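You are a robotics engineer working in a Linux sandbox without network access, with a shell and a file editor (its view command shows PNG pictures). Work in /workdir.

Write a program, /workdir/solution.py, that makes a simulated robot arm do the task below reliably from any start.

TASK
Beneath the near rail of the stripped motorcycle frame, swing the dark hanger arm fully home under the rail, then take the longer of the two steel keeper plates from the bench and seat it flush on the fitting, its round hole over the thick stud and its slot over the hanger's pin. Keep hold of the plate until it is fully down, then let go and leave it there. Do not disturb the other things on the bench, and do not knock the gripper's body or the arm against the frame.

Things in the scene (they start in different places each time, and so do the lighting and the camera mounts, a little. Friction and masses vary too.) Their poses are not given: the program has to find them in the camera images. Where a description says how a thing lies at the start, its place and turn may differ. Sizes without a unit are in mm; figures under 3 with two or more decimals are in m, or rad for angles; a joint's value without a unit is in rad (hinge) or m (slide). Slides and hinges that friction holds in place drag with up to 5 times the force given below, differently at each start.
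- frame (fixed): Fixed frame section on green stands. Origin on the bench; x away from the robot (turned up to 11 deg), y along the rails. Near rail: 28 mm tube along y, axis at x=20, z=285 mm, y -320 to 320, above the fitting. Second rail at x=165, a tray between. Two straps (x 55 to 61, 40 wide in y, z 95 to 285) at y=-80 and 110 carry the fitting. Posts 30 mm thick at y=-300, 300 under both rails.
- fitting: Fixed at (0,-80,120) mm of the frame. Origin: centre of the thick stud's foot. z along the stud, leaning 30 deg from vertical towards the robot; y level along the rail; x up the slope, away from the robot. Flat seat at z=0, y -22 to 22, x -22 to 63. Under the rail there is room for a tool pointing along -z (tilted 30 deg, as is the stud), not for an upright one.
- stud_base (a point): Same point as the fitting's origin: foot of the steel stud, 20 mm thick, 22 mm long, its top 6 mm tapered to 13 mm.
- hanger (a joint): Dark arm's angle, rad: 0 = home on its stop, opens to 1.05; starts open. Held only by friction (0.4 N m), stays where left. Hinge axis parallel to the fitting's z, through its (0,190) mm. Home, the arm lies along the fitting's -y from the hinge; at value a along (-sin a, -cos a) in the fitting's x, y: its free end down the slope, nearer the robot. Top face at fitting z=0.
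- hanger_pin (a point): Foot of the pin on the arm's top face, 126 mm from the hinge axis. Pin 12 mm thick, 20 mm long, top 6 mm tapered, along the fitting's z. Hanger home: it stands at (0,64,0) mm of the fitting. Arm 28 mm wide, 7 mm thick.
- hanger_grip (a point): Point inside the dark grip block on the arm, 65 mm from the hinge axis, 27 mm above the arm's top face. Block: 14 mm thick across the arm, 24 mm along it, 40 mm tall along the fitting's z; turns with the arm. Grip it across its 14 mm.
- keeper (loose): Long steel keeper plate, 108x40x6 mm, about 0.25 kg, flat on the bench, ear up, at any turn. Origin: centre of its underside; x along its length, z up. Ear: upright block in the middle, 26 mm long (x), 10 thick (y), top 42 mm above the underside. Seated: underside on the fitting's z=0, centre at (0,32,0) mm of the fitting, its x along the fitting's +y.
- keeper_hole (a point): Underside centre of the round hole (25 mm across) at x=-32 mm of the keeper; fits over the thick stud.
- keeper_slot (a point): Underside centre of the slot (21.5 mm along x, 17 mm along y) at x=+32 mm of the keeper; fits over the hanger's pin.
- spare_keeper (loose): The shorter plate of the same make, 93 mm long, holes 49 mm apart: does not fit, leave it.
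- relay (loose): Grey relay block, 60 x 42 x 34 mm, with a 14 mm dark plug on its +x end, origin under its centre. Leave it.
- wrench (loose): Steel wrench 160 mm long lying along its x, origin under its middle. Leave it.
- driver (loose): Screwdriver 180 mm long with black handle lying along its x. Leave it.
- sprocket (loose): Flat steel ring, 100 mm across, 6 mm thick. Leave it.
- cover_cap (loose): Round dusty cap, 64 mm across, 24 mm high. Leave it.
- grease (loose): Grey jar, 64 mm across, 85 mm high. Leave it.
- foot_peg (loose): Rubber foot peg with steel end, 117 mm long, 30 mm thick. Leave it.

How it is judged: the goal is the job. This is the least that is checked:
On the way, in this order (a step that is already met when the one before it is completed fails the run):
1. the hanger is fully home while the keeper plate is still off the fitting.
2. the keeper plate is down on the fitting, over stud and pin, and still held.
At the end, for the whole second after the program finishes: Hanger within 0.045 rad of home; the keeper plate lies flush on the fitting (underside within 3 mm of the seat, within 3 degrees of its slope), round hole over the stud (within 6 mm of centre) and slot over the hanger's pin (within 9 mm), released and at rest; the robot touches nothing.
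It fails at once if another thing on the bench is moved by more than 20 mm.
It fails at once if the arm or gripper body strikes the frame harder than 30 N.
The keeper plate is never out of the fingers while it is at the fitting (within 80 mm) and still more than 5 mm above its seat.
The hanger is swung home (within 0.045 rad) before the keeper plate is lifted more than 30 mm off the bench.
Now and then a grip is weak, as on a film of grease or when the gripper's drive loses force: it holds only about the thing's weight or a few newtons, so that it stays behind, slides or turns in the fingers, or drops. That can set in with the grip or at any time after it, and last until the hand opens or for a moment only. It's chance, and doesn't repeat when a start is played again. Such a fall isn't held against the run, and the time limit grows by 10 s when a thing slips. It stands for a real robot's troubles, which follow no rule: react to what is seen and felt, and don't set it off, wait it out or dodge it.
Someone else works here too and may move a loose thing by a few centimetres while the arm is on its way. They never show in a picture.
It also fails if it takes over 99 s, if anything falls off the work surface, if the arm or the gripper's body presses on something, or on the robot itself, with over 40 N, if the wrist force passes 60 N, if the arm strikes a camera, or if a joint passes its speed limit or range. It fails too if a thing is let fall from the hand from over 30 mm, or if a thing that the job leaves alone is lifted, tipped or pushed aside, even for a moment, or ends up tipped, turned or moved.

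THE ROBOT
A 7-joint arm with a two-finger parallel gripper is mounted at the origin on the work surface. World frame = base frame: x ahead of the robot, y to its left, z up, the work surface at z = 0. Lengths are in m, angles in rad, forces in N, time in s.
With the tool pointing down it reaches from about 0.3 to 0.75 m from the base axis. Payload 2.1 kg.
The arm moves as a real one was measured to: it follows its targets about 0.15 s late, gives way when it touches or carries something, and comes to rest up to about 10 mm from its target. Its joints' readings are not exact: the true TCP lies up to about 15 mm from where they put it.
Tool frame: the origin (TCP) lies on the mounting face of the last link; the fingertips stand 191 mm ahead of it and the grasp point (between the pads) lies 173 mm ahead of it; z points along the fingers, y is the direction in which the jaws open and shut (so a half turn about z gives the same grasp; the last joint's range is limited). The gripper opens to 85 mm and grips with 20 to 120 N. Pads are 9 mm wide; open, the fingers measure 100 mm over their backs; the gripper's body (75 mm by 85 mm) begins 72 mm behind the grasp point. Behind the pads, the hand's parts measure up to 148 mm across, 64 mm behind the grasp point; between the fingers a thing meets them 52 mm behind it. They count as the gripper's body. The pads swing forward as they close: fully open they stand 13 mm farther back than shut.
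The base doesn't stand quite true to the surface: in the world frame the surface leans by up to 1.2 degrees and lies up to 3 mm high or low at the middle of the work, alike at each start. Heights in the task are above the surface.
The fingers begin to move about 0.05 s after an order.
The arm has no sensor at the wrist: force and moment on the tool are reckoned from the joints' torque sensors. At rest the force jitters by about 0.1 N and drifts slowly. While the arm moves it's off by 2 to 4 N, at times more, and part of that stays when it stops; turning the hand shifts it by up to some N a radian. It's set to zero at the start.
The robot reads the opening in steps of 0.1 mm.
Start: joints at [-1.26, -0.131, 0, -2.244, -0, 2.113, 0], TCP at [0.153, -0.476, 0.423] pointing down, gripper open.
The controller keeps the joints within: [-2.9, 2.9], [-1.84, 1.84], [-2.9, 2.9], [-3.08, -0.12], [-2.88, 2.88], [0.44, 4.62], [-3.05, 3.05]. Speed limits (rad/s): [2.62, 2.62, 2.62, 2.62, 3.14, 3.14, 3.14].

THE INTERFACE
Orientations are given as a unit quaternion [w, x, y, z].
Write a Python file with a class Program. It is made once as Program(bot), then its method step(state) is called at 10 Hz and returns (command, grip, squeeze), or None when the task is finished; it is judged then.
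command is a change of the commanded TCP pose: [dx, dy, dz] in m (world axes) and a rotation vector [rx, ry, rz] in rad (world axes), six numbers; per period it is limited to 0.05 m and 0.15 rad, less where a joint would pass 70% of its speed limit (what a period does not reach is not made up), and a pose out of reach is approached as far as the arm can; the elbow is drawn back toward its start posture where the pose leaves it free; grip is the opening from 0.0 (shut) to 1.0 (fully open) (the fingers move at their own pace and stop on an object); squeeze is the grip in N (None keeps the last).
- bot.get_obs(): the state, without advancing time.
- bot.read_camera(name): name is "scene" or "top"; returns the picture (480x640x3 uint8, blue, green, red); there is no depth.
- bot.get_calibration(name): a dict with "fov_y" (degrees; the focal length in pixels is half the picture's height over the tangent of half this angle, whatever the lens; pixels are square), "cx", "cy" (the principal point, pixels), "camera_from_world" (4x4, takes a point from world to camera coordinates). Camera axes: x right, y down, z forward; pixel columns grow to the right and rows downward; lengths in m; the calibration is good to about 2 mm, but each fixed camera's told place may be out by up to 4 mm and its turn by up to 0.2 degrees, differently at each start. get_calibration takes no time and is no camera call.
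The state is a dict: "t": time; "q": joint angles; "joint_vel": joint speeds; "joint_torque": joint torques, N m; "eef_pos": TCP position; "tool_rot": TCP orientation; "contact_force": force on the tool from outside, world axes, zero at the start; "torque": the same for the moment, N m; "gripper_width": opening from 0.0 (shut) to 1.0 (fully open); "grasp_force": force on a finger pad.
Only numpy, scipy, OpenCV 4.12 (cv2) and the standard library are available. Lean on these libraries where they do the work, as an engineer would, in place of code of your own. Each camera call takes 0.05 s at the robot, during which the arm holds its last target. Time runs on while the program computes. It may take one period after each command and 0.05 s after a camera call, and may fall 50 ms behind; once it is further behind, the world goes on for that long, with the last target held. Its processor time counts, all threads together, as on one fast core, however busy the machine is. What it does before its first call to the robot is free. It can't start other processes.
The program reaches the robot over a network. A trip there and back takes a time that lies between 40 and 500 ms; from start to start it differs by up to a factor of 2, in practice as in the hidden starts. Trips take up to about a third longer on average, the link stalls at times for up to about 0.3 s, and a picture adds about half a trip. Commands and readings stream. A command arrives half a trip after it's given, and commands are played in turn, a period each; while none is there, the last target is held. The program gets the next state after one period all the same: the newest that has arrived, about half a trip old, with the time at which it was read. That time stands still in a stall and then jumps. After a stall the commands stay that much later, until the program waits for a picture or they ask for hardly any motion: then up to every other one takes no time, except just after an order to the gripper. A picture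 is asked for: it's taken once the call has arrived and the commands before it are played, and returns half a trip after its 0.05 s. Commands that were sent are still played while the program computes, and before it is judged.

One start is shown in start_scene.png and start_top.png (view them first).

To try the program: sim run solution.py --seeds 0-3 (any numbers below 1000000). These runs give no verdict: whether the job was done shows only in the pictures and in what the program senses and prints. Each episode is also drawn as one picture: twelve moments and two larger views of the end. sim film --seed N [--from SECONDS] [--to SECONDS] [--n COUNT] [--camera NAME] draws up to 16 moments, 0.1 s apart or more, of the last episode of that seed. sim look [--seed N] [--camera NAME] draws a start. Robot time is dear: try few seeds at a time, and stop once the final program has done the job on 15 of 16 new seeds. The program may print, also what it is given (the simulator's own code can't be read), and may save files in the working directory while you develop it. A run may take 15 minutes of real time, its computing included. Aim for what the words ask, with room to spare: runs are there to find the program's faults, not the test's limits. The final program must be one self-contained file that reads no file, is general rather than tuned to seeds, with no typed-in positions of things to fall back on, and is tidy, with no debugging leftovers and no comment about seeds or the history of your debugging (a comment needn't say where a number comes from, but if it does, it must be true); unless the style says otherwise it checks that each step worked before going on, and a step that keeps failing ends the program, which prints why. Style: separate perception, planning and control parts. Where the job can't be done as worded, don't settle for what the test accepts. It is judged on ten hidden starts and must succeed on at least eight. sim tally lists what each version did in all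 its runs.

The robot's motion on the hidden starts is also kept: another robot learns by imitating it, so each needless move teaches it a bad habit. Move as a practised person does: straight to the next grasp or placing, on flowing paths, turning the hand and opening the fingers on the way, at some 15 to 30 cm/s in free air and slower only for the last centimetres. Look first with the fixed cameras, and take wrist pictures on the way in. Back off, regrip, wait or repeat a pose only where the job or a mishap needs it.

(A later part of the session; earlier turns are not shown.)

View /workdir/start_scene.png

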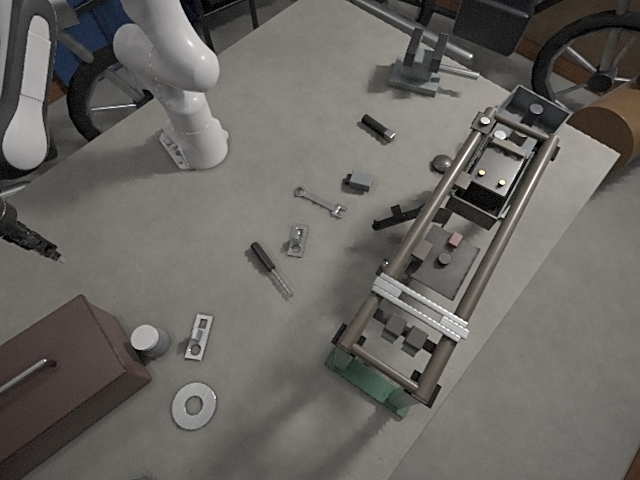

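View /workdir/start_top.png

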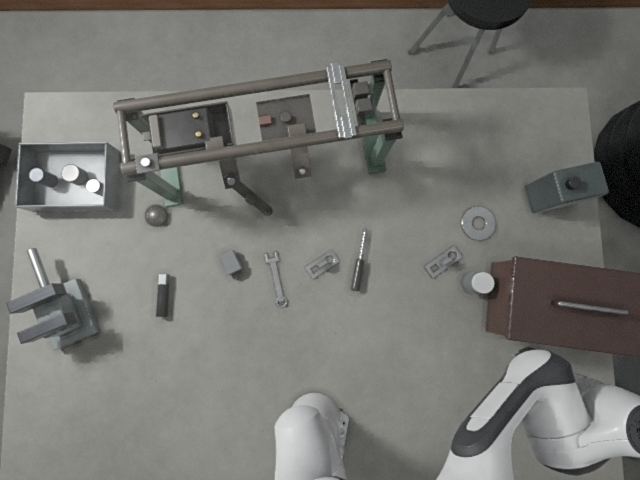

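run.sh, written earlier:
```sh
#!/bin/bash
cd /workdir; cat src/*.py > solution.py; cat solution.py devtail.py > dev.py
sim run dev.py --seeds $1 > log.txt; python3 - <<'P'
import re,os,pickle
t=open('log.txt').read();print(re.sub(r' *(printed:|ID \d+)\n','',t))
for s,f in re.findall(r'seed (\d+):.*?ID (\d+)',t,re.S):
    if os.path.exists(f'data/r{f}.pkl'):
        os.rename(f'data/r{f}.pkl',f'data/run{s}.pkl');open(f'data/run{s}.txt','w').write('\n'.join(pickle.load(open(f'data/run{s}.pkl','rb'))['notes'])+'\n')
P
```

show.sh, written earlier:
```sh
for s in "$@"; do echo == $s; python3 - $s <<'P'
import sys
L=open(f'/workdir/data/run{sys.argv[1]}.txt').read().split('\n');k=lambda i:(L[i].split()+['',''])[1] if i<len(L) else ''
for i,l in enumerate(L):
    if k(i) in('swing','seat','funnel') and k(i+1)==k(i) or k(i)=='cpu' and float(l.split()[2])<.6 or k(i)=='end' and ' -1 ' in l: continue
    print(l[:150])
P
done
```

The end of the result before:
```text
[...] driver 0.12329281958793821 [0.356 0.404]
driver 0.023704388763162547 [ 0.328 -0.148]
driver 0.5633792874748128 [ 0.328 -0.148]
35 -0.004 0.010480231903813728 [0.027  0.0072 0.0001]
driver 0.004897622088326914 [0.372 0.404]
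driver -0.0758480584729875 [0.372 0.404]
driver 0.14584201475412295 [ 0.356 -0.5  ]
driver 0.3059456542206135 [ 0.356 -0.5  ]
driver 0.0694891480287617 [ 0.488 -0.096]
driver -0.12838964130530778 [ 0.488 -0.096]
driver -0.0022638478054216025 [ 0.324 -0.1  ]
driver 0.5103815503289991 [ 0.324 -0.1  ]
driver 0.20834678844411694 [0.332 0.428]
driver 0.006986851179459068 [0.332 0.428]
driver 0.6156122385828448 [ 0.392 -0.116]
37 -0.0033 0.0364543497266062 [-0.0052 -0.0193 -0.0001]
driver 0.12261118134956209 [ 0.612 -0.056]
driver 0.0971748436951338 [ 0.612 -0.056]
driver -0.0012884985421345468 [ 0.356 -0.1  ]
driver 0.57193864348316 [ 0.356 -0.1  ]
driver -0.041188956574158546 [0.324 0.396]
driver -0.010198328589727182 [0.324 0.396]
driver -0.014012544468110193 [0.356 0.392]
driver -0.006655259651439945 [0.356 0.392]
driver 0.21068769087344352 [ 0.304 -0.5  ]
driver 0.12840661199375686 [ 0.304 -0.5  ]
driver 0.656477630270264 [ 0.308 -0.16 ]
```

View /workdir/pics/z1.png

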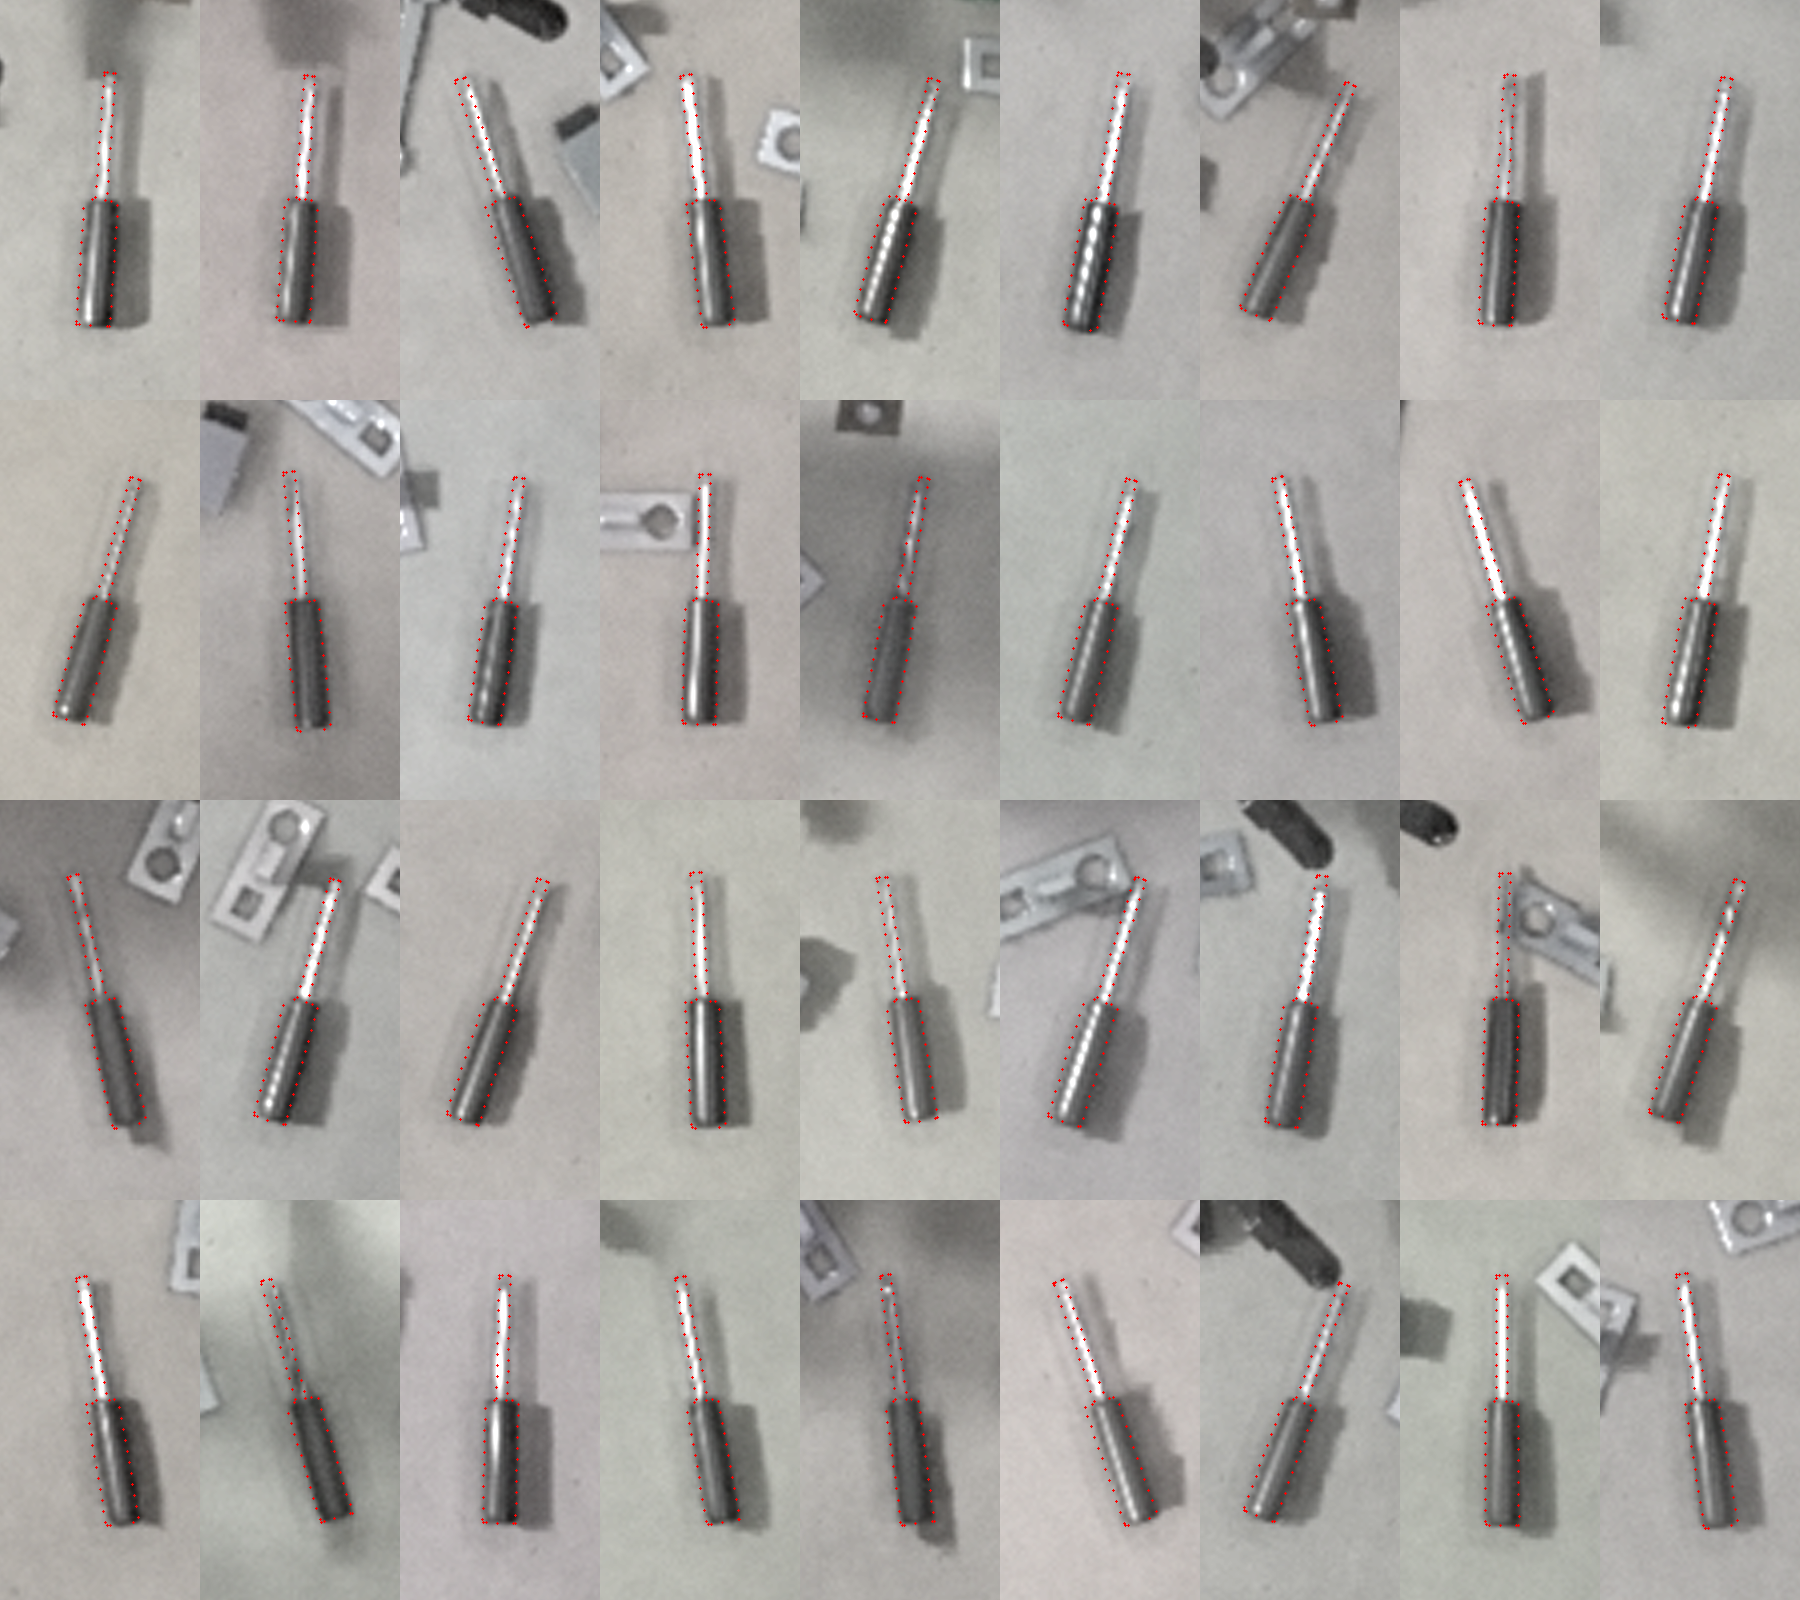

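```bash
cd /workdir && ./run.sh 24,35,37 2>&1 | tail -40; ./show.sh 24 35 37 | cut -c1-220 | head -150; sim tally | tail -30
```

```bash
cd /workdir && cat src/e_plan.py src/g_task.py
```

```text
seed 24: ran (22.05 s, 1.93 s of it while the program computed)
  peaks (forces smoothed over 0.04 s; joint_speed as a share of its limit): {'wrist_N': 27.47, 'joint_speed': 0.46}; upsets: ['keeper was moved 35 mm at 3.4 s']
    Done: the hanger is home and the keeper is seated.
seed 35: ran (20.31 s, 2.41 s of it while the program computed)
  peaks (forces smoothed over 0.04 s; joint_speed as a share of its limit): {'wrist_N': 22.34, 'joint_speed': 0.45}; upsets: ['keeper was moved 22 mm at 2.8 s']
    Done: the hanger is home and the keeper is seated.
seed 37: ran (24.0 s, 1.98 s of it while the program computed)
  peaks (forces smoothed over 0.04 s; joint_speed as a share of its limit): {'wrist_N': 27.61, 'joint_speed': 0.4}
    Done: the hanger is home and the keeper is seated.
seed 24 drawn, picture: /workdir/pics/film_94_24.png
seed 35 drawn, picture: /workdir/pics/film_94_35.png
seed 37 drawn, picture: /workdir/pics/film_94_37.png
3 run

== 24
0.40 driver 0.076 [0.352 0.408]
0.40 driver 0.003 [0.352 0.408]
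0.40 driver 0.016 [ 0.376 -0.116]
0.40 driver 0.737 [ 0.376 -0.116]
0.40 start [ 0.584  0.057 -0.003] 0.736 [ 0.478 -0.04  -0.004] 1.000
0.40 cpu 1.165
5.25 hand [-6.546  3.425 -1.702] [ 0.434 -0.553  0.356 -0.613  0.206 -0.36  -0.242] [ -2.07   -4.384   2.689 -24.585   6.492  -3.8  ]
6.46 end 3 [-1.977 -1.251  0.362] [-0.215  0.126  0.499 -2.39  -0.745  2.597  0.13 ]
6.86 shut 3 12.039 68.507 [1.301 2.954 0.442] [-2.87  -3.852  0.464]
8.46 swing -0.027 0.065 -0.027 24.982 19.302 [ -1.929 -19.296  -4.505] [-0.216 -0.04  -1.69 ] 0.012 70.002
8.94 grasp (True, array([ 0., -0., -1.,  0.])) [-0.106 -0.097]
11.00 hand [-0.594  0.959  0.083] [ 0.523 -0.589  0.331 -0.61   0.513 -0.491 -0.253] [ -0.018  -0.24   -2.082  -4.738  18.813 -12.044]
11.00 hanger -0.000 keeper [-31.982 -14.493  -0.061] 1.000
11.00 grasp True [ 0. -0. -1.  0.]
13.04 end 4 [ 1.389 -2.51   0.861] [ 0.06   0.187 -0.168 -2.564  0.092  2.735 -1.776]
13.43 shut 3 7.692 70.394 [ 0.528  0.724 -0.259] [ 1.837 -0.188 -0.06 ]
13.43 slide -0.004
14.13 end 2 [-2.155  1.243 -0.079] [ 0.029  0.196 -0.089 -2.547  0.089  2.744 -1.723]
14.13 slid 0.016
15.99 hand [-1.026 -0.171 -1.15 ] [ 0.349 -0.573  0.5   -0.709  0.531 -0.534 -0.104] [  1.389  -1.651   4.601  -4.013 -18.715   3.157]
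15.99 held 0.528
15.99 held 0.528 0.554 1.000 [-3.463  1.574  2.473  0.618 -0.749 -0.56 ]
19.00 seat [-0.155 -0.385  1.544] -5.600 4.583 7.692 71.117
20.65 seated 0.475 0.435 [ 0.804  1.326  1.633  0.363 -0.242 -0.306]

== 35
0.30 driver 0.133 [ 0.324 -0.5  ]
0.30 driver 0.184 [ 0.324 -0.5  ]
0.30 driver -0.044 [0.356 0.404]
0.30 driver 0.123 [0.356 0.404]
0.30 driver 0.024 [ 0.328 -0.148]
0.30 driver 0.563 [ 0.328 -0.148]
0.30 start [ 0.622 -0.089 -0.002] 0.505 [ 0.453 -0.11  -0.002] 0.855
0.30 cpu 1.194
4.75 hand [-3.347  3.991 -1.652] [ 0.18  -0.327  0.093 -0.385  0.038 -0.49  -0.285] [ 0.513  0.13   2.058 -1.553 -6.974 -2.429]
5.76 end 2 [ 0.529  2.262 -1.176] [-0.296  0.125  0.315 -2.477  1.009  3.084  0.93 ]
6.16 shut 3 11.928 69.655 [ 0.511 -1.402  0.933] [-3.559  0.325 -0.68 ]
7.44 swing -0.003 0.065 -0.003 22.175 18.614 [ 0.204 18.603 -2.833] [-0.05  -0.201 -0.665] 0.012 69.912
7.86 grasp (True, array([ 0., -0., -1.,  0.])) [-0.17   0.006]
9.69 hand [2.053 0.915 0.849] [ 0.224 -0.26   0.111 -0.198  0.587 -0.447 -0.191] [ 1.356 -0.092 -1.922  3.642 12.131  0.448]
9.69 hanger 0.014 keeper [  3.613 -21.836  -0.09 ] 1.000
9.69 grasp True [-0. -0. -1.  0.]
11.30 end 2 [-1.146  2.241 -0.751] [-0.386  0.228  0.095 -2.482 -0.033  2.698  0.954]
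11.70 shut 3 7.580 70.774 [ 0.074 -0.259  0.435] [-0.579 -0.271 -0.235]
11.70 slide -0.004
12.39 end 2 [-1.343 -0.329 -0.178] [-0.331  0.278  0.074 -2.408 -0.034  2.692  0.979]
12.39 slid 0.017
14.24 hand [-0.305 -0.026 -0.429] [ 0.219 -0.237  0.078 -0.198  0.578 -0.529 -0.06 ] [ 3.25  -0.127 -0.345  0.731 -8.871 -7.225]
14.24 held 0.431
14.24 held 0.431 0.408 1.000 [-1.451  0.684  0.921  0.015 -0.022  0.656]
17.33 seat [ 0.099 -1.029  0.993] -3.000 5.516 7.580 71.333
18.91 seated 0.335 0.391 [ 0.856  1.752  2.532  0.481 -0.507  0.071]

== 37
0.32 driver 0.208 [0.332 0.428]
0.32 driver 0.007 [0.332 0.428]
0.32 driver 0.616 [ 0.392 -0.116]
0.32 start [ 0.61  -0.066 -0.003] 0.615 [ 0.476 -0.163 -0.003] 0.685
0.32 cpu 1.189
4.79 hand [-1.962  6.194 -3.184] [ 0.331  0.165  0.26  -0.084  0.133 -0.294  0.042] [  1.07   -1.545   2.478 -12.796  -8.285   4.322]
5.91 end 3 [1.729 1.544 1.788] [-0.312  0.122  0.405 -2.562  0.764  3.206  1.413]
6.31 shut 3 11.928 68.791 [-0.509 -0.795  1.136] [ 2.867 -0.738 -4.477]
7.90 swing -0.011 0.065 -0.011 24.813 21.777 [-0.292 21.763 -3.808] [-0.082 -0.28  -0.752] 0.012 70.731
8.40 grasp (True, array([ 0., -0., -1.,  0.])) [-0.14  -0.088]
11.60 hand [0.748 1.189 0.851] [ 0.141  0.112  0.52   0.007  0.516 -0.451 -0.113] [ -3.338  -3.05    0.245 -11.447  16.699  14.899]
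11.60 hanger 0.008 keeper [ 0.979 -4.623 -0.021] 0.632
11.60 grasp True [ 0. -0. -1.  0.]
13.20 end 4 [-1.759 -2.241  0.137] [-0.364  0.293  0.021 -2.381 -0.011  2.669 -1.294]
13.60 shut 3 7.580 70.312 [-0.647 -0.422 -0.777] [ 1.975 -1.946  3.432]
13.60 slide -0.004
14.30 end 3 [0.269 3.56  0.158] [-0.385  0.294 -0.001 -2.379 -0.011  2.671 -1.334]
14.30 slid 0.019
17.48 hand [ 0.174 -0.044  0.225] [ 0.131  0.107  0.524  0.03   0.492 -0.461 -0.151] [  1.321   0.201   2.967   4.081  -9.062 -15.34 ]
17.48 held 0.634
17.48 held 0.634 0.688 0.632 [-1.201  0.591 -1.097  0.959 -0.916  2.735]
20.82 seat [ 0.853 -0.809  0.449] -9.500 5.118 7.580 70.611
22.60 seated 0.459 0.374 [1.844 1.28  1.327 0.607 0.54  0.107]

versions 1-6: 32 runs
version 7, dev.py: 4 runs, on seeds 7-9,108; peak wrist force 65 N, highest fall 0 mm, largest shift of a thing to be left alone 0 mm
version 8, dev.py: 1 runs, on seeds 7; peak wrist force 67 N, highest fall 0 mm, largest shift of a thing to be left alone 0 mm
version 9, dev.py: 3 runs, on seeds 7,20-21; peak wrist force 62 N, highest fall 0 mm, largest shift of a thing to be left alone 0 mm
version 10, dev.py: 4 runs, on seeds 7,22-23,108; peak wrist force 38 N, highest fall 0 mm, largest shift of a thing to be left alone 0 mm
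version 11, dev.py: 6 runs, on seeds 24-29; peak wrist force 35 N, highest fall 32 mm, largest shift of a thing to be left alone 60 mm
version 12, dev.py: 5 runs, on seeds 29-31,125,129; peak wrist force 0 N, highest fall 0 mm, largest shift of a thing to be left alone 0 mm
version 13, dev.py: 5 runs, on seeds 29-31,125,129; peak wrist force 34 N, highest fall 0 mm, largest shift of a thing to be left alone 0 mm
version 14, dev.py: 11 runs, on seeds 7,29,32-39,125; peak wrist force 38 N, highest fall 20 mm, largest shift of a thing to be left alone 43 mm
version 15, dev.py: 2 runs, on seeds 21-22; peak wrist force 35 N, highest fall 0 mm, largest shift of a thing to be left alone 0 mm
version 16, dev.py: 2 runs, on seeds 21,23; peak wrist force 29 N, highest fall 0 mm, largest shift of a thing to be left alone 0 mm
version 17, solution.py as it stands: 16 runs, on seeds 200-215; peak wrist force 44 N, highest fall 0 mm, largest shift of a thing to be left alone 0 mm
version 18, dev.py: 3 runs, on seeds 24,35,37; peak wrist force 28 N, highest fall 0 mm, largest shift of a thing to be left alone 0 mm
```

```text


# ----------------------------------------------------------------------------------------------
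# Planning: grasps, viewpoints and smooth paths of the grasp point that keep clear of the frame
# ----------------------------------------------------------------------------------------------

PERIOD = 0.1
OPENING = 36 * MM                   # of the empty jaws
WIDE_OPENING = 42 * MM              # for the hanger's block
FREE_SPEED, NEAR_SPEED, SEATING_SPEED, TOUCH_SPEED = 0.28, 0.09, 0.032, 0.013
TURN_SPEED = 1.3
PLANNED_JOINT_SPEEDS = 0.45 * JOINT_SPEEDS
ACCELERATION = 0.7
CLEARANCE = 12 * MM
SOFT = 1400.0                       # N/m; the hand's stiffness away from singular postures is below this
ROOM = 38 * MM                      # wanted on the bench around the keeper's spine
HOVER = 40 * MM                     # above the bench before the keeper is set down
BASE_RADIUS, BASE_HEIGHT = 0.11, 0.40
ELBOW_OUT = 1.5                     # third joint's angle beyond which the elbow may not swing back
POSTURE_PULL = np.array([0, 1, 1, 1, 1, 1, 0]) * 0.06      # per period
DOWNWARD = pose(rotvec=(np.pi, 0, 0))
HALF_TURNS = (np.eye(4), HALF_TURN)
AT_FINGERS = np.array([1, 1, 1, 0.15, 0.15, 0.15])      # weighs a turn against a shift
UP = np.array([0, 0, 1.0])


def surface_points(solids, spacing=15 * MM):
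    ends = Body(solids).ends
    points = np.r_[sample_segments(ends[:, 0], ends[:, 1], spacing)[0], ends[:, 0], ends[:, 1]]
    return points[np.unique((points / (spacing / 2)).round(), axis=0, return_index=True)[1]]


HAND_POINTS = apply(inverse(GRASP_POINT), surface_points(
    LAST_LINK.solids + [cylinder((0, 0, -185), (0, 0, -55), 46), cylinder((0, 0, 0), (0, 0, 62), 42),
                        np.r_[box((-20, 20), (-67, 67), (68, 82)), box((-20, 20), (-51, 51), (128,))],
                        box((-11, 11), (-32, 32), (128, 166)), box((-7, 7), (-25, 25), (166, 191))]))
BODY_POINTS = HAND_POINTS[HAND_POINTS[:, 2] < -30 * MM]       # the hand without its fingertips
WRIST_POINTS = surface_points(WRIST.solids, 25 * MM)
FOREARM_POINTS = surface_points(FOREARM.solids, 30 * MM)
KEEPER_POINTS = surface_points([box((-54, 54), (-20, 20), (0, 6))])


def backed_off(T, distance):
    """A hand pose drawn back along its fingers."""
    return T @ pose((0, 0, -distance))


def shifted(T, shift):
    return pose(shift) @ T


def lifted(T):
    """A hand pose that has just raised the keeper clear of the bench."""
    return shifted(T, 0.035 * unit(UP - T[:3, 2]))


def to_coordinates(T, spin_near):
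    """A hand pose as position, tilt from the vertical, and spin about the fingers."""
    tilt = unit(np.cross((0, 0, -1), T[:3, 2])) * np.arccos(np.clip(-T[2, 2], -1, 1))
    upright = pose(rotvec=-tilt) @ T
    spin = np.arctan2(upright[1, 0], upright[0, 0])
    return np.r_[T[:3, 3], tilt[:2], spin_near + (spin - spin_near + np.pi) % (2 * np.pi) - np.pi]


def from_coordinates(c):
    return pose(c[:3], (c[3], c[4], 0)) @ planar(0, 0, c[5]) @ DOWNWARD


class Path(NamedTuple):
    poses: list             # of the hand, a period apart
    q: np.ndarray           # joint angles expected at the end
    clearance: float        # least distance from frame, hanger and the robot's base
    cost: float             # periods, and more for ending with the wrist near its limits


class Pick(NamedTuple):
    grasp: np.ndarray
    reach: Path
    direct: bool            # false if the keeper must first be drawn out from under the frame


def clearest(paths):
    """The first of the paths with room to spare, or else the one with the most; None if all would touch."""
    tight = []
    for path in filter(None, paths):
        if path.clearance > CLEARANCE / 2:
            return path
        if path.clearance > 0:
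            tight.append(path)
    return max(tight, key=lambda path: path.clearance, default=None)


class Planner:
    def __init__(self, world, rest_posture):
        self.world, self.rest_posture = world, rest_posture

    def _joints_along(self, q, poses, durations):
        """The arm along hand poses, the elbow drawn to its rest posture as the robot's controller does."""
        def toward(arm, T, drift):
            J = arm.jacobian(arm.hand)
            miss = difference(T, arm.hand) - J @ drift
            return ArmPose(arm.q + drift + J.T @ np.linalg.solve(J @ J.T + 3e-4 * np.eye(6), miss))

        arms = [ArmPose(q)]
        for T, duration in zip(poses, durations):
            arm = toward(arms[-1], T, np.zeros(7))
            periods = max(duration, np.abs((arm.q - arms[-1].q) / PLANNED_JOINT_SPEEDS).max()) / PERIOD
            arms.append(toward(arm, T, min(periods, 4) * POSTURE_PULL * (self.rest_posture - arm.q)))
        return arms[1:]

    def _clearance(self, points):
        from_base = np.linalg.norm(points[points[:, 2] < BASE_HEIGHT, :2], axis=1).min(initial=1.0) - BASE_RADIUS
        points = apply(inverse(self.world.frame), points)
        points = points[(points[:, 0] > -0.16) & (points[:, 2] < 0.36)]
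        in_hanger = apply(inverse(hanger_pose(np.eye(4), self.world.hanger_angle)), points)
        return min(FRAME.distance(points[points[:, 0] > -0.07]).min(initial=0.04),
                   HANGER.distance(in_hanger).min(initial=0.04), from_base)

    def path(self, q, start, legs, load=None):
        """Time a chain of Bezier legs, each a list of further control poses and a top speed.

        load is the keeper's pose in the hand, if it is carried. Returns None if the joints can't follow.
        """
        first = to_coordinates(start, 0.0)
        for winding in (0, 1):
            coordinates, limits, last = [first], [], first
            for controls, speed in legs:
                knots = [last]
                for T in controls:
                    knots.append(to_coordinates(T, knots[-1][5]))
                    turn = knots[-1][5] - knots[-2][5]
                    if winding and abs(turn) > 60 * DEG:
                        knots[-1][5] -= np.sign(turn) * 2 * np.pi
                count = int(np.abs(np.diff(knots, axis=0) / ([0.025] * 3 + [0.2] * 3)).max(axis=1).sum()) + 4
                coordinates += list(BPoly(np.array(knots)[:, None], [0, 1])(np.linspace(0, 1, count + 1)[1:]))
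                limits += [speed] * count
                last = knots[-1]
            steps = np.diff(coordinates, axis=0)
            lengths = np.maximum(np.linalg.norm(steps[:, :3], axis=1),
                                 np.linalg.norm(steps[:, 3:], axis=1) * FREE_SPEED / TURN_SPEED)
            arms = self._joints_along(q, map(from_coordinates, coordinates), np.r_[0.3, lengths / limits])
            joints = np.array([arm.q for arm in arms])
            slack = np.minimum(joints - JOINT_RANGE[:, 0], JOINT_RANGE[:, 1] - joints)
            if (slack >= np.minimum(slack[0], [0.1, 0.1, 0.1, 0.04, 0.1, 0.1, 0.15]) - 0.01).all():
                break
        else:
            return None
        points = []
        for arm in arms:
            if arm is not arms[-1] and np.linalg.norm(difference(arm.hand, start) * AT_FINGERS) < CLEARANCE:
                continue
            near_end = min(np.linalg.norm(arm.hand[:3, 3] - end[:3]) for end in (first, last)) < 0.05
            points += [apply(arm.hand, BODY_POINTS if near_end else HAND_POINTS),
                       apply(arm.wrist, WRIST_POINTS), apply(arm.forearm, FOREARM_POINTS)]
            if load is not None and np.linalg.norm(arm.hand[:3, 3] - start[:3, 3]) > 0.04:
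                points.append(apply(arm.hand @ load, KEEPER_POINTS))
        clearance = self._clearance(np.concatenate(points))
        poses = self._timed(coordinates, lengths, joints, limits)
        return Path(poses, joints[-1], clearance, len(poses) + 80 * max(0.0, 0.6 - slack[-1, [4, 6]].min()))

    @staticmethod
    def _timed(coordinates, lengths, joints, limits):
        lengths = np.maximum(lengths, np.abs(np.diff(joints, axis=0) / PLANNED_JOINT_SPEEDS).max(axis=1) * FREE_SPEED)
        along = np.r_[0, np.cumsum(lengths + 1e-6)]
        s = np.linspace(0, along[-1], 150)
        caps = np.interp(s, along[1:], limits)
        caps[[0, -1]] = 0
        speeds = np.sqrt((caps ** 2 + 2 * ACCELERATION * np.abs(s[:, None] - s)).min(axis=1))
        times = np.r_[0, np.cumsum(2 * np.diff(s) / (speeds[1:] + speeds[:-1]))]
        ticks = np.linspace(0, times[-1], int(np.ceil(times[-1] / PERIOD)) + 1)[1:]
        return [from_coordinates(c) for c in PchipInterpolator(along, coordinates)(np.interp(ticks, times, s))]

    def transfer(self, q, start, goal, leave=0.0, arrive=0.0, load=None):
        """A flowing path that first backs straight off by leave, or lifts its load, and ends with a straight arrive.

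        It swings out from the frame no more than its clearance needs.
        """
        outward = -self.world.frame[:3, 0]
        left, entry = backed_off(start, leave) if load is None else lifted(start), backed_off(goal, arrive)
        leaves = leave > 0 or load is not None
        span = np.linalg.norm(entry[:3, 3] - left[:3, 3])
        best = None
        for detour in (0.0, 0.04, 0.09, 0.16):
            handles = []
            for T, straight in ((left, leaves), (entry, arrive > 0)):
                handle = backed_off(T, min(0.35 * span, 0.04) * straight)
                depth, _, height = apply(inverse(self.world.frame), handle[:3, 3])
                under_frame = detour > 0 and depth > -0.09
                lift = max(0.0, min(0.08 if under_frame else 0.13, 0.03 + 0.7 * span) - height)
                handles.append(shifted(handle, outward * detour + UP * lift))
            legs = ([([left], 2 * NEAR_SPEED)] * leaves + [(handles + [entry], FREE_SPEED)]
                    + [([goal], NEAR_SPEED)] * (arrive > 0))
            path = self.path(q, start, legs, load)
            if path and (best is None or path.clearance > best.clearance + 2 * MM):
                best = path
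            if best and best.clearance > CLEARANCE or span < 0.05:
                break
        return best

    def hanger_approach(self, q, start, leave):
        """The path to a viewpoint above the grip block, and the hand's pose in the hanger for the swing.

        Leaning the hand towards the hinge helps where the wrist would be straight or the elbow folded.
        """
        options = []
        for lean, half_turn in product((0.0, 18 * DEG), HALF_TURNS):
            grip = pose(HANGER_GRIP, (-lean, 0, 0)) @ planar(0, 0, 90 * DEG) @ DOWNWARD @ half_turn
            arc = [hanger_pose(self.world.frame, angle) @ grip for angle in np.linspace(self.world.hanger_angle, 0, 3)]
            above = backed_off(arc[0], 0.06)
            approach = self.transfer(q, start, above, leave)
            swing = approach and self.path(approach.q, above, [([T], NEAR_SPEED) for T in arc])
            if swing and approach.clearance > CLEARANCE / 2:
                cost = approach.cost + swing.cost + 3 * abs(swing.q[6]) + 4 * (lean > 0)
                options.append((cost, approach, grip))
        return min(options, key=lambda option: option[0])[1:] if options else (None, None)

    def _driver_gap(self, keeper, half_length=54 * MM, half_width=20 * MM):
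        """Seen from above, the gap between the screwdriver and a rectangle about the keeper's middle."""
        if self.world.driver is None:
            return np.inf
        beyond = np.abs(apply(inverse(keeper) @ self.world.driver, DRIVER_AXIS)[:, :2]) - (half_length, half_width)
        return (np.linalg.norm(np.maximum(beyond, 0), axis=1) - DRIVER_RADII).min()

    def lies_under_driver(self, keeper):
        return self._driver_gap(keeper) < 8 * MM

    def sliding_clear(self, q, start, in_hand):
        """The shortest path along the bench that takes the held keeper well out from under the screwdriver."""
        shifts = (self.world.bench[:3, :3] @ (np.cos(heading), np.sin(heading), 0) * distance
                  for distance in np.arange(8, 70, 4) * MM for heading in np.arange(0, 360, 15) * DEG)
        goals = (shifted(start, shift) for shift in shifts)
        clear = (goal for goal in goals if self._driver_gap(goal @ in_hand) > 16 * MM)
        return clearest(self.path(q, start, [([goal], NEAR_SPEED)]) for goal in islice(clear, 20))

    def keeper_grasps(self, keeper, pitches, rolls):
        """Hand poses on the ear that clear the frame, the most upright first, in pairs a half turn apart.

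        The hand may lean either way by the given degrees, along the plate (pitch) and across it (roll).
        """
        leans = {(a * pitch * DEG, b * roll * DEG) for pitch, roll, a, b in product(pitches, rolls, (1, -1), (1, -1))}
        shaft_by_ear = self._driver_gap(keeper, 10 * MM, 25 * MM) < 8 * MM
        floor, tight = SHAFT_TOP if shaft_by_ear else PLATE_TOP, []
        for pitch, roll in sorted(leans, key=lambda lean: (abs(lean[0]) + 2.2 * abs(lean[1]), lean)):
            tips = floor + 5 * MM + 7 * MM * abs(np.sin(pitch)) + (OPENING / 2 + 5 * MM) * abs(np.sin(roll))
            middle = (tips + 42 * MM) / 2
            lean = pose((0, 0, middle), (roll, 0, 0)) @ pose(rotvec=(0, pitch, 0)) @ DOWNWARD
            grasp = keeper @ backed_off(lean, FINGERTIP - (middle - tips) / -lean[2, 2])
            pair = [grasp @ half_turn for half_turn in HALF_TURNS]
            gaps = [self._clearance(apply(T, HAND_POINTS)) for T in pair]
            if max(gaps) < 2 * MM:
                continue
            for k, T in enumerate(pair):
                later = np.r_[apply(lifted(T), HAND_POINTS), apply(backed_off(T, 0.04), HAND_POINTS)]
                gaps[k] = min(gaps[k], self._clearance(later))
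            if max(gaps) > CLEARANCE:
                yield [T for T, gap in zip(pair, gaps) if gap > CLEARANCE]
            else:
                tight += zip(gaps, pair)
        yield from ([T] for gap, T in sorted(tight, key=lambda t: -t[0])[:6] if gap > 2 * MM)

    def showing_pose(self, in_hand):
        """The hand pose at which both cameras see the held keeper, just short of the fitting."""
        return self.world.frame @ SEATED @ pose((0, 20 * MM, 56 * MM)) @ inverse(in_hand)

    def carry(self, q, start, in_hand):
        return self.transfer(q, start, self.showing_pose(in_hand), load=in_hand)

    def _seating_cost(self, q, in_hand):
        """Near a singular posture the arm is too stiff along the stud to touch the seat gently."""
        descent = [self.over_seat(in_hand, height) for height in np.linspace(50 * MM, 0, 9)]
        arm = self._joints_along(q, descent, [0.35] * 9)[-1]
        free, jammed = arm.stiffness_along((self.world.frame @ SEATED)[:3, 2])
        return 30 * max(0.0, free / SOFT - 1) + 8 * max(0.0, np.log(jammed / (3 * SOFT)))

    def pick(self, q, start, keeper, leave):
        """The best way to take the keeper, or None."""
        return self._direct_pick(q, start, keeper, leave) or self.nearest_upright_pick(q, start, keeper, leave)

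    def _direct_pick(self, q, start, keeper, leave):
        """The grasp from which the keeper can be seated soonest, and gently."""
< truncated lines 281-459 >
...ing the load or exerting push; with settle, also wait until the hand is at its end."""
        require(path and path.clearance > -2 * MM, "no clear path within the joints' ranges was found")
        NOTE('path', len(path.poses), float(path.clearance), path.q)
        servo, limit = self.servo, np.linalg.norm(self.servo.force) + BUMP
        self.leave = 0.0
        for k, T in enumerate(path.poses + path.poses[-1:] * (10 * settle)):
            if k >= len(path.poses) and np.linalg.norm(servo.hand[:3, 3] - T[:3, 3]) < 4 * MM:
                break
            yield servo.command(T, self.weight() if push is None else push)
            self.check_grip()
            if np.linalg.norm(servo.force) > limit and k > LAG:
                yield servo.command(servo.hand, self.weight(), learn=False)
                self.leave = 0.03
                raise Mishap("the hand ran into something")
        NOTE('end', k - len(path.poses), (inverse(servo.wanted) @ servo.hand)[:3, 3] * 1e3, servo.q)

    def move(self, goal, arrive=0.0):
        path = self.planner.transfer(self.servo.q, self.servo.wanted, goal, self.leave, arrive)
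        yield from self.follow(path, settle=arrive > 0)

    def take_pictures(self):
        shots = {}
        for name in self.world.cameras:
            image = self.bot.read_camera(name)
            self.servo.sense(self.bot.get_obs())
            shots[name] = image, self.servo.state["q"]
        self.world.take_in(shots, self.servo.opening)

    def look(self):
        """Take pictures once the hand has slowed, and correct its pose from them."""
        yield from self.hold(2)
        for _ in range(8):
            if self.servo.speed() < 0.08:
                break
            yield from self.hold(1)
        self.take_pictures()
        NOTE('look', _, self.servo.speed())
        before = self.servo.hand
        self.world.find_hand()
        self.servo.rebase(before)
        NOTE('hand', difference(self.servo.hand, before)[:3] * 1e3, self.world.joint_errors / DEG, difference(self.servo.wanted, self.servo.hand) * 1e3)

    def shut_on(self, thickness, name, pace=STROKE):
        """Close the jaws by pace each period; if the grip feels weak, take it once more."""
        servo = self.servo
        for _ in range(2):
            for _ in range(16):
                servo.grip = max(servo.grip - pace, 0.0)
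                yield from self.hold(1, learn=False)
                firm = servo.state["grasp_force"] > 0.5 * SQUEEZE
                if firm and servo.grip == 0 and servo.opening < thickness + 2 * MM:
                    break
            NOTE('shut', _, servo.opening * 1e3, servo.state['grasp_force'], (inverse(servo.wanted) @ servo.hand)[:3, 3] * 1e3, servo.force)
            on_it = abs(servo.opening - thickness) < 4.5 * MM
            if on_it and firm:
                return
            yield from self.let_go()
            require(on_it, f"the fingers did not close on {name}")
        raise Mishap(f"the grip on {name} stays weak")

    def let_go(self):
        self.servo.grip, self.in_hand, self.leave = OPENING, None, 0.04
        for _ in range(12):
            yield from self.hold(1, learn=False)
            if self.servo.opening > 18 * MM:
                break

    # The steps

    def survey(self):
        world = self.world
        self.take_pictures()
        require(world.find_frame(), "the frame was not found")
        world.hanger_angle = world.find_hanger()
        require(world.hanger_angle is not None, "the hanger was not found")
        world.find_driver()
        if world.find_keeper():
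            self.last_place = world.keeper[:3, 3]
        self.surveyed = True
        NOTE('start', world.frame[:3, 3], world.hanger_angle, self.last_place, world.hole_belief)
        yield from ()

    def close_hanger(self):
        world, servo, planner = self.world, self.servo, self.planner
        approach, grip = planner.hanger_approach(servo.q, servo.wanted, self.leave)
        servo.grip = WIDE_OPENING
        yield from self.follow(approach)
        yield from self.look()
        grasp = hanger_pose(world.frame, world.hanger_angle) @ grip
        yield from self.move(grasp, arrive=0.03)
        yield from self.shut_on(BLOCK_THICKNESS, "the hanger's grip block")
        stopped_at = yield from self.swing(grip, servo.hand[:3, 3] - grasp[:3, 3])
        yield from self.let_go()
        self.hanger_home = stopped_at < 0.15
        world.hanger_angle = 0.0 if self.hanger_home else stopped_at
        require(self.hanger_home, "the hanger stuck before it was home")

    def swing(self, grip, offset):
        """Push the gripped hanger along its arc until it stands still under a rising force; gives its angle.

        offset is how far the hand, centred by the block, is reckoned to be from the planned grasp.
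        """
        servo, frame, radius = self.servo, self.world.frame, -HANGER_GRIP[1]
        to_hinge = inverse(frame @ HINGE)
        goal, recent = self.world.hanger_angle, deque(maxlen=3)

        def on_arc(angle):
            return shifted(hanger_pose(frame, angle) @ grip, offset)

        while True:
            x, y, _ = apply(to_hinge, servo.hand[:3, 3] - offset)
            angle = np.arctan2(-x, -y)
            speed = np.interp(angle, (0.2, 0.5), (0.045, 0.07))
            goal -= servo.fresh * speed * PERIOD / radius
            ahead = max(goal, angle - LAG * PERIOD * speed / radius, min(angle, 0.0))
            homeward = hanger_pose(frame, ahead)[:3, 0]
            push = (ahead - goal) * radius * servo.arm.stiffness_along(homeward)[0]
            resistance = -servo.force @ hanger_pose(frame, angle)[:3, 0]
            NOTE('swing', angle, np.hypot(x, y), ahead, push, resistance, servo.force @ servo.hand[:3, :3], difference(servo.hand, on_arc(angle))[3:] / DEG, servo.opening, servo.state['grasp_force'])
            if servo.fresh:
                recent.append((angle, resistance))
            stands = recent[0][0] - angle < 0.015 and resistance - recent[0][1] > 2.5
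            if stands and angle < 0.15 or np.linalg.norm(servo.force) > 46 or push > 50:
                break
            yield servo.command(on_arc(ahead), push * homeward, learn=False)
        for share in (0.6, 0.25):
            yield servo.command(on_arc(angle), share * push * homeward, learn=False)
        return angle

    def sight_keeper(self):
        """The keeper's pose, found from a viewpoint close to it, or failing that with the arm stood back."""
        world, servo, planner = self.world, self.servo, self.planner
        for _ in range(2):
            if world.keeper is not None:
                pick = planner.pick(servo.q, servo.wanted, world.keeper, self.leave)
                NOTE('grasp', pick and (pick.direct, inverse(world.keeper) @ pick.grasp[:, 2]), (inverse(world.frame) @ world.keeper)[:2, 3])
                path = pick and planner.to_viewpoint(servo.q, servo.wanted, self.leave, pick, world.keeper)
                if path:
                    yield from self.follow(path)
                    yield from self.look()
                    if world.find_keeper(self.last_place):
                        return world.keeper
            place = servo.hand[:3, 3] if self.last_place is None else self.last_place
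            yield from self.follow(planner.standing_back(servo.q, servo.wanted, self.leave, place))
            yield from self.look()
            world.keeper = self.last_place = None
            if world.keeper_is_seated():
                return world.frame @ SEATED
            require(world.find_keeper(), "the keeper was not found lying ear up on the bench")
            self.last_place = world.keeper[:3, 3]
        return world.keeper

    def pick_keeper(self):
        world, servo, planner = self.world, self.servo, self.planner
        keeper = yield from self.sight_keeper()
        on_fitting = world.keeper is None
        angle = world.find_hanger()
        NOTE('hanger', angle, 'keeper', None if on_fitting else (world.keeper[:3, 3] - self.last_place) * 1e3, world.hole_belief)
        if angle is not None and angle > HOME and not on_fitting:
            world.hanger_angle, self.hanger_home = angle, False
            raise Mishap("the hanger is seen not to be home")
        self.last_place = keeper[:3, 3]
        pick = (planner.nearest_upright_pick if on_fitting else planner.pick)(servo.q, servo.wanted, keeper, self.leave)
        require(pick, "no grasp on the keeper clears the frame")
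        NOTE('grasp', pick.direct, inverse(keeper) @ pick.grasp[:, 2])
        yield from self.follow(pick.reach, settle=True)
        tips_it = abs(pick.grasp[:3, 1] @ keeper[:3, 2]) > 0.1
        yield from self.shut_on(EAR_THICKNESS, "the keeper's ear", 5 * MM if tips_it else STROKE)
        self.in_hand = pinched(keeper, servo.hand)
        if on_fitting:
            yield from self.press_home(0.0)
            yield from self.release()
            return
        if planner.lies_under_driver(keeper):
            NOTE('slide', planner._driver_gap(keeper))
            yield from self.follow(planner.sliding_clear(servo.q, servo.hand, self.in_hand), settle=True, push=-2 * UP)
            NOTE('slid', planner._driver_gap(servo.hand @ self.in_hand))
        if not pick.direct:
            yield from self.set_down()

    def seat_keeper(self):
        world, servo, planner = self.world, self.servo, self.planner
        path = planner.carry(servo.q, servo.wanted, self.in_hand)
        yield from self.regrip_unless(path and path.clearance > 0, "the arm can't reach the fitting with this grip")
        yield from self.follow(path)
        yield from self.look()
        self.check_grip()
        seen = world.find_held_keeper(self.in_hand)
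        yield from self.regrip_unless(seen is not None, "the keeper has shifted too far in the fingers")
        turned_round = seen[:3, 0] @ self.in_hand[:3, 0] < 0
        self.in_hand = seen
        require(not turned_round, "the keeper is held the wrong way round")
        path = planner.lining_up(servo.q, servo.wanted, self.in_hand)
        yield from self.regrip_unless(path and path.clearance > 0, "the arm can't reach the seat with this grip")
        yield from self.follow(path)
        for _ in range(10):
            NOTE('funnel', self.keeper_on_seat() * 1e3)
            if np.linalg.norm(self.keeper_on_seat()[:2]) < 2.5 * MM:
                break
            yield from self.hold(1)
        yield from self.press_home(26 * MM)
        yield from self.release()

    def keeper_on_seat(self):
        """Where the held keeper is reckoned to be, from its seated place."""
        return (inverse(self.world.frame @ SEATED) @ self.servo.hand @ self.in_hand)[:3, 3]

    def press_home(self, height):
        """Lower the keeper from a height onto the seat, feeling for the way if it lands on stud or pin."""
        servo = self.servo
        unloaded = servo.force
        if (yield from self.lower(height, (0, 0), unloaded)):
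            return
        for _ in range(2):
            if not (yield from self.circle()):
                break
            *offset, height = self.keeper_on_seat()
            if (yield from self.lower(height - 4 * MM, offset, unloaded)):
                return
        height = min(max(self.keeper_on_seat()[2], 0) + STUD_LENGTH + 8 * MM, 50 * MM)
        clear = self.planner.over_seat(self.in_hand, height)
        yield from self.follow(self.planner.path(servo.q, servo.wanted, [([clear], NEAR_SPEED)]))
        raise Mishap("the keeper would not go down over stud and pin")

    def lower(self, height, offset, unloaded):
        """Go down the stud's axis until the keeper bears on something; true if that is the seat."""
        servo, axis = self.servo, (self.world.frame @ SEATED)[:3, 2]
        recent = deque(maxlen=3)
        while height > -22 * MM:
            self.check_grip()
            reached, pressure = self.keeper_on_seat()[2], (servo.force - unloaded) @ axis
            NOTE('seat', self.keeper_on_seat() * 1e3, height * 1e3, pressure, servo.opening * 1e3, servo.state['grasp_force'])
            if servo.fresh:
                recent.append(reached)
                height -= PERIOD * self.lowering_speed(axis, height < 10 * MM)
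            stands = len(recent) == 3 and recent[0] - reached < 0.8 * MM
            if pressure > (4 if stands and reached < DOWN else 9 if stands else BUMP):
                return reached < DOWN
            yield servo.command(self.planner.over_seat(self.in_hand, height, offset), self.weight(),
                                learn=reached > STUD_LENGTH + 2 * MM)
        return False

    def circle(self):
        """Slide the keeper round in a widening spiral under a light load; true once it sinks."""
        servo, axis = self.servo, (self.world.frame @ SEATED)[:3, 2]
        top = self.keeper_on_seat()[2]
        for k in range(45):
            self.check_grip()
            NOTE('circle', self.keeper_on_seat() * 1e3, servo.force @ (self.world.frame @ SEATED)[:3, :3])
            if self.keeper_on_seat()[2] < top - 3 * MM:
                return True
            offset = min(k, 25) * 0.5 * MM * np.array([np.cos(0.35 * k), np.sin(0.35 * k)])
            yield servo.command(self.planner.over_seat(self.in_hand, top, offset), self.weight() - 5 * axis,
                                learn=False)
        return False

    def release(self):
        servo = self.servo
        yield servo.command(backed_off(servo.hand, -2 * MM), self.weight(), learn=False)
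        yield from self.let_go()
        yield from self.move(shifted(backed_off(servo.wanted, 0.065), -0.025 * self.world.frame[:3, 0]))
        self.take_pictures()
        self.world.keeper, self.last_place = None, (self.world.frame @ SEATED)[:3, 3]
        require(self.world.keeper_is_seated(), "the keeper is not seen on its seat")
        self.finished = True

    def regrip_unless(self, condition, reason):
        if not condition:
            yield from self.set_down()
            raise Mishap(reason)

    def set_down(self):
        """Put the keeper on a free part of the bench, to be gripped afresh."""
        servo = self.servo
        yield from self.follow(self.planner.setting_down(servo.q, servo.wanted, self.in_hand))
        place = shifted(servo.wanted @ self.in_hand, -UP * HOVER)
        NOTE('down', (inverse(self.world.frame) @ place)[:2, 3])
        height, loaded = HOVER, servo.force
        while height > -20 * MM and servo.force[2] - loaded[2] < 5:
            height -= PERIOD * self.lowering_speed(UP, height < 15 * MM)
            yield servo.command(shifted(place @ inverse(self.in_hand), UP * height), self.weight(), learn=False)
            self.check_grip()
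        NOTE('touch', height, servo.force, (inverse(place) @ servo.hand @ self.in_hand)[:3, 3])
        yield servo.command(servo.hand, learn=False)
        yield from self.let_go()
        self.world.keeper, self.last_place = None, place[:3, 3]
```

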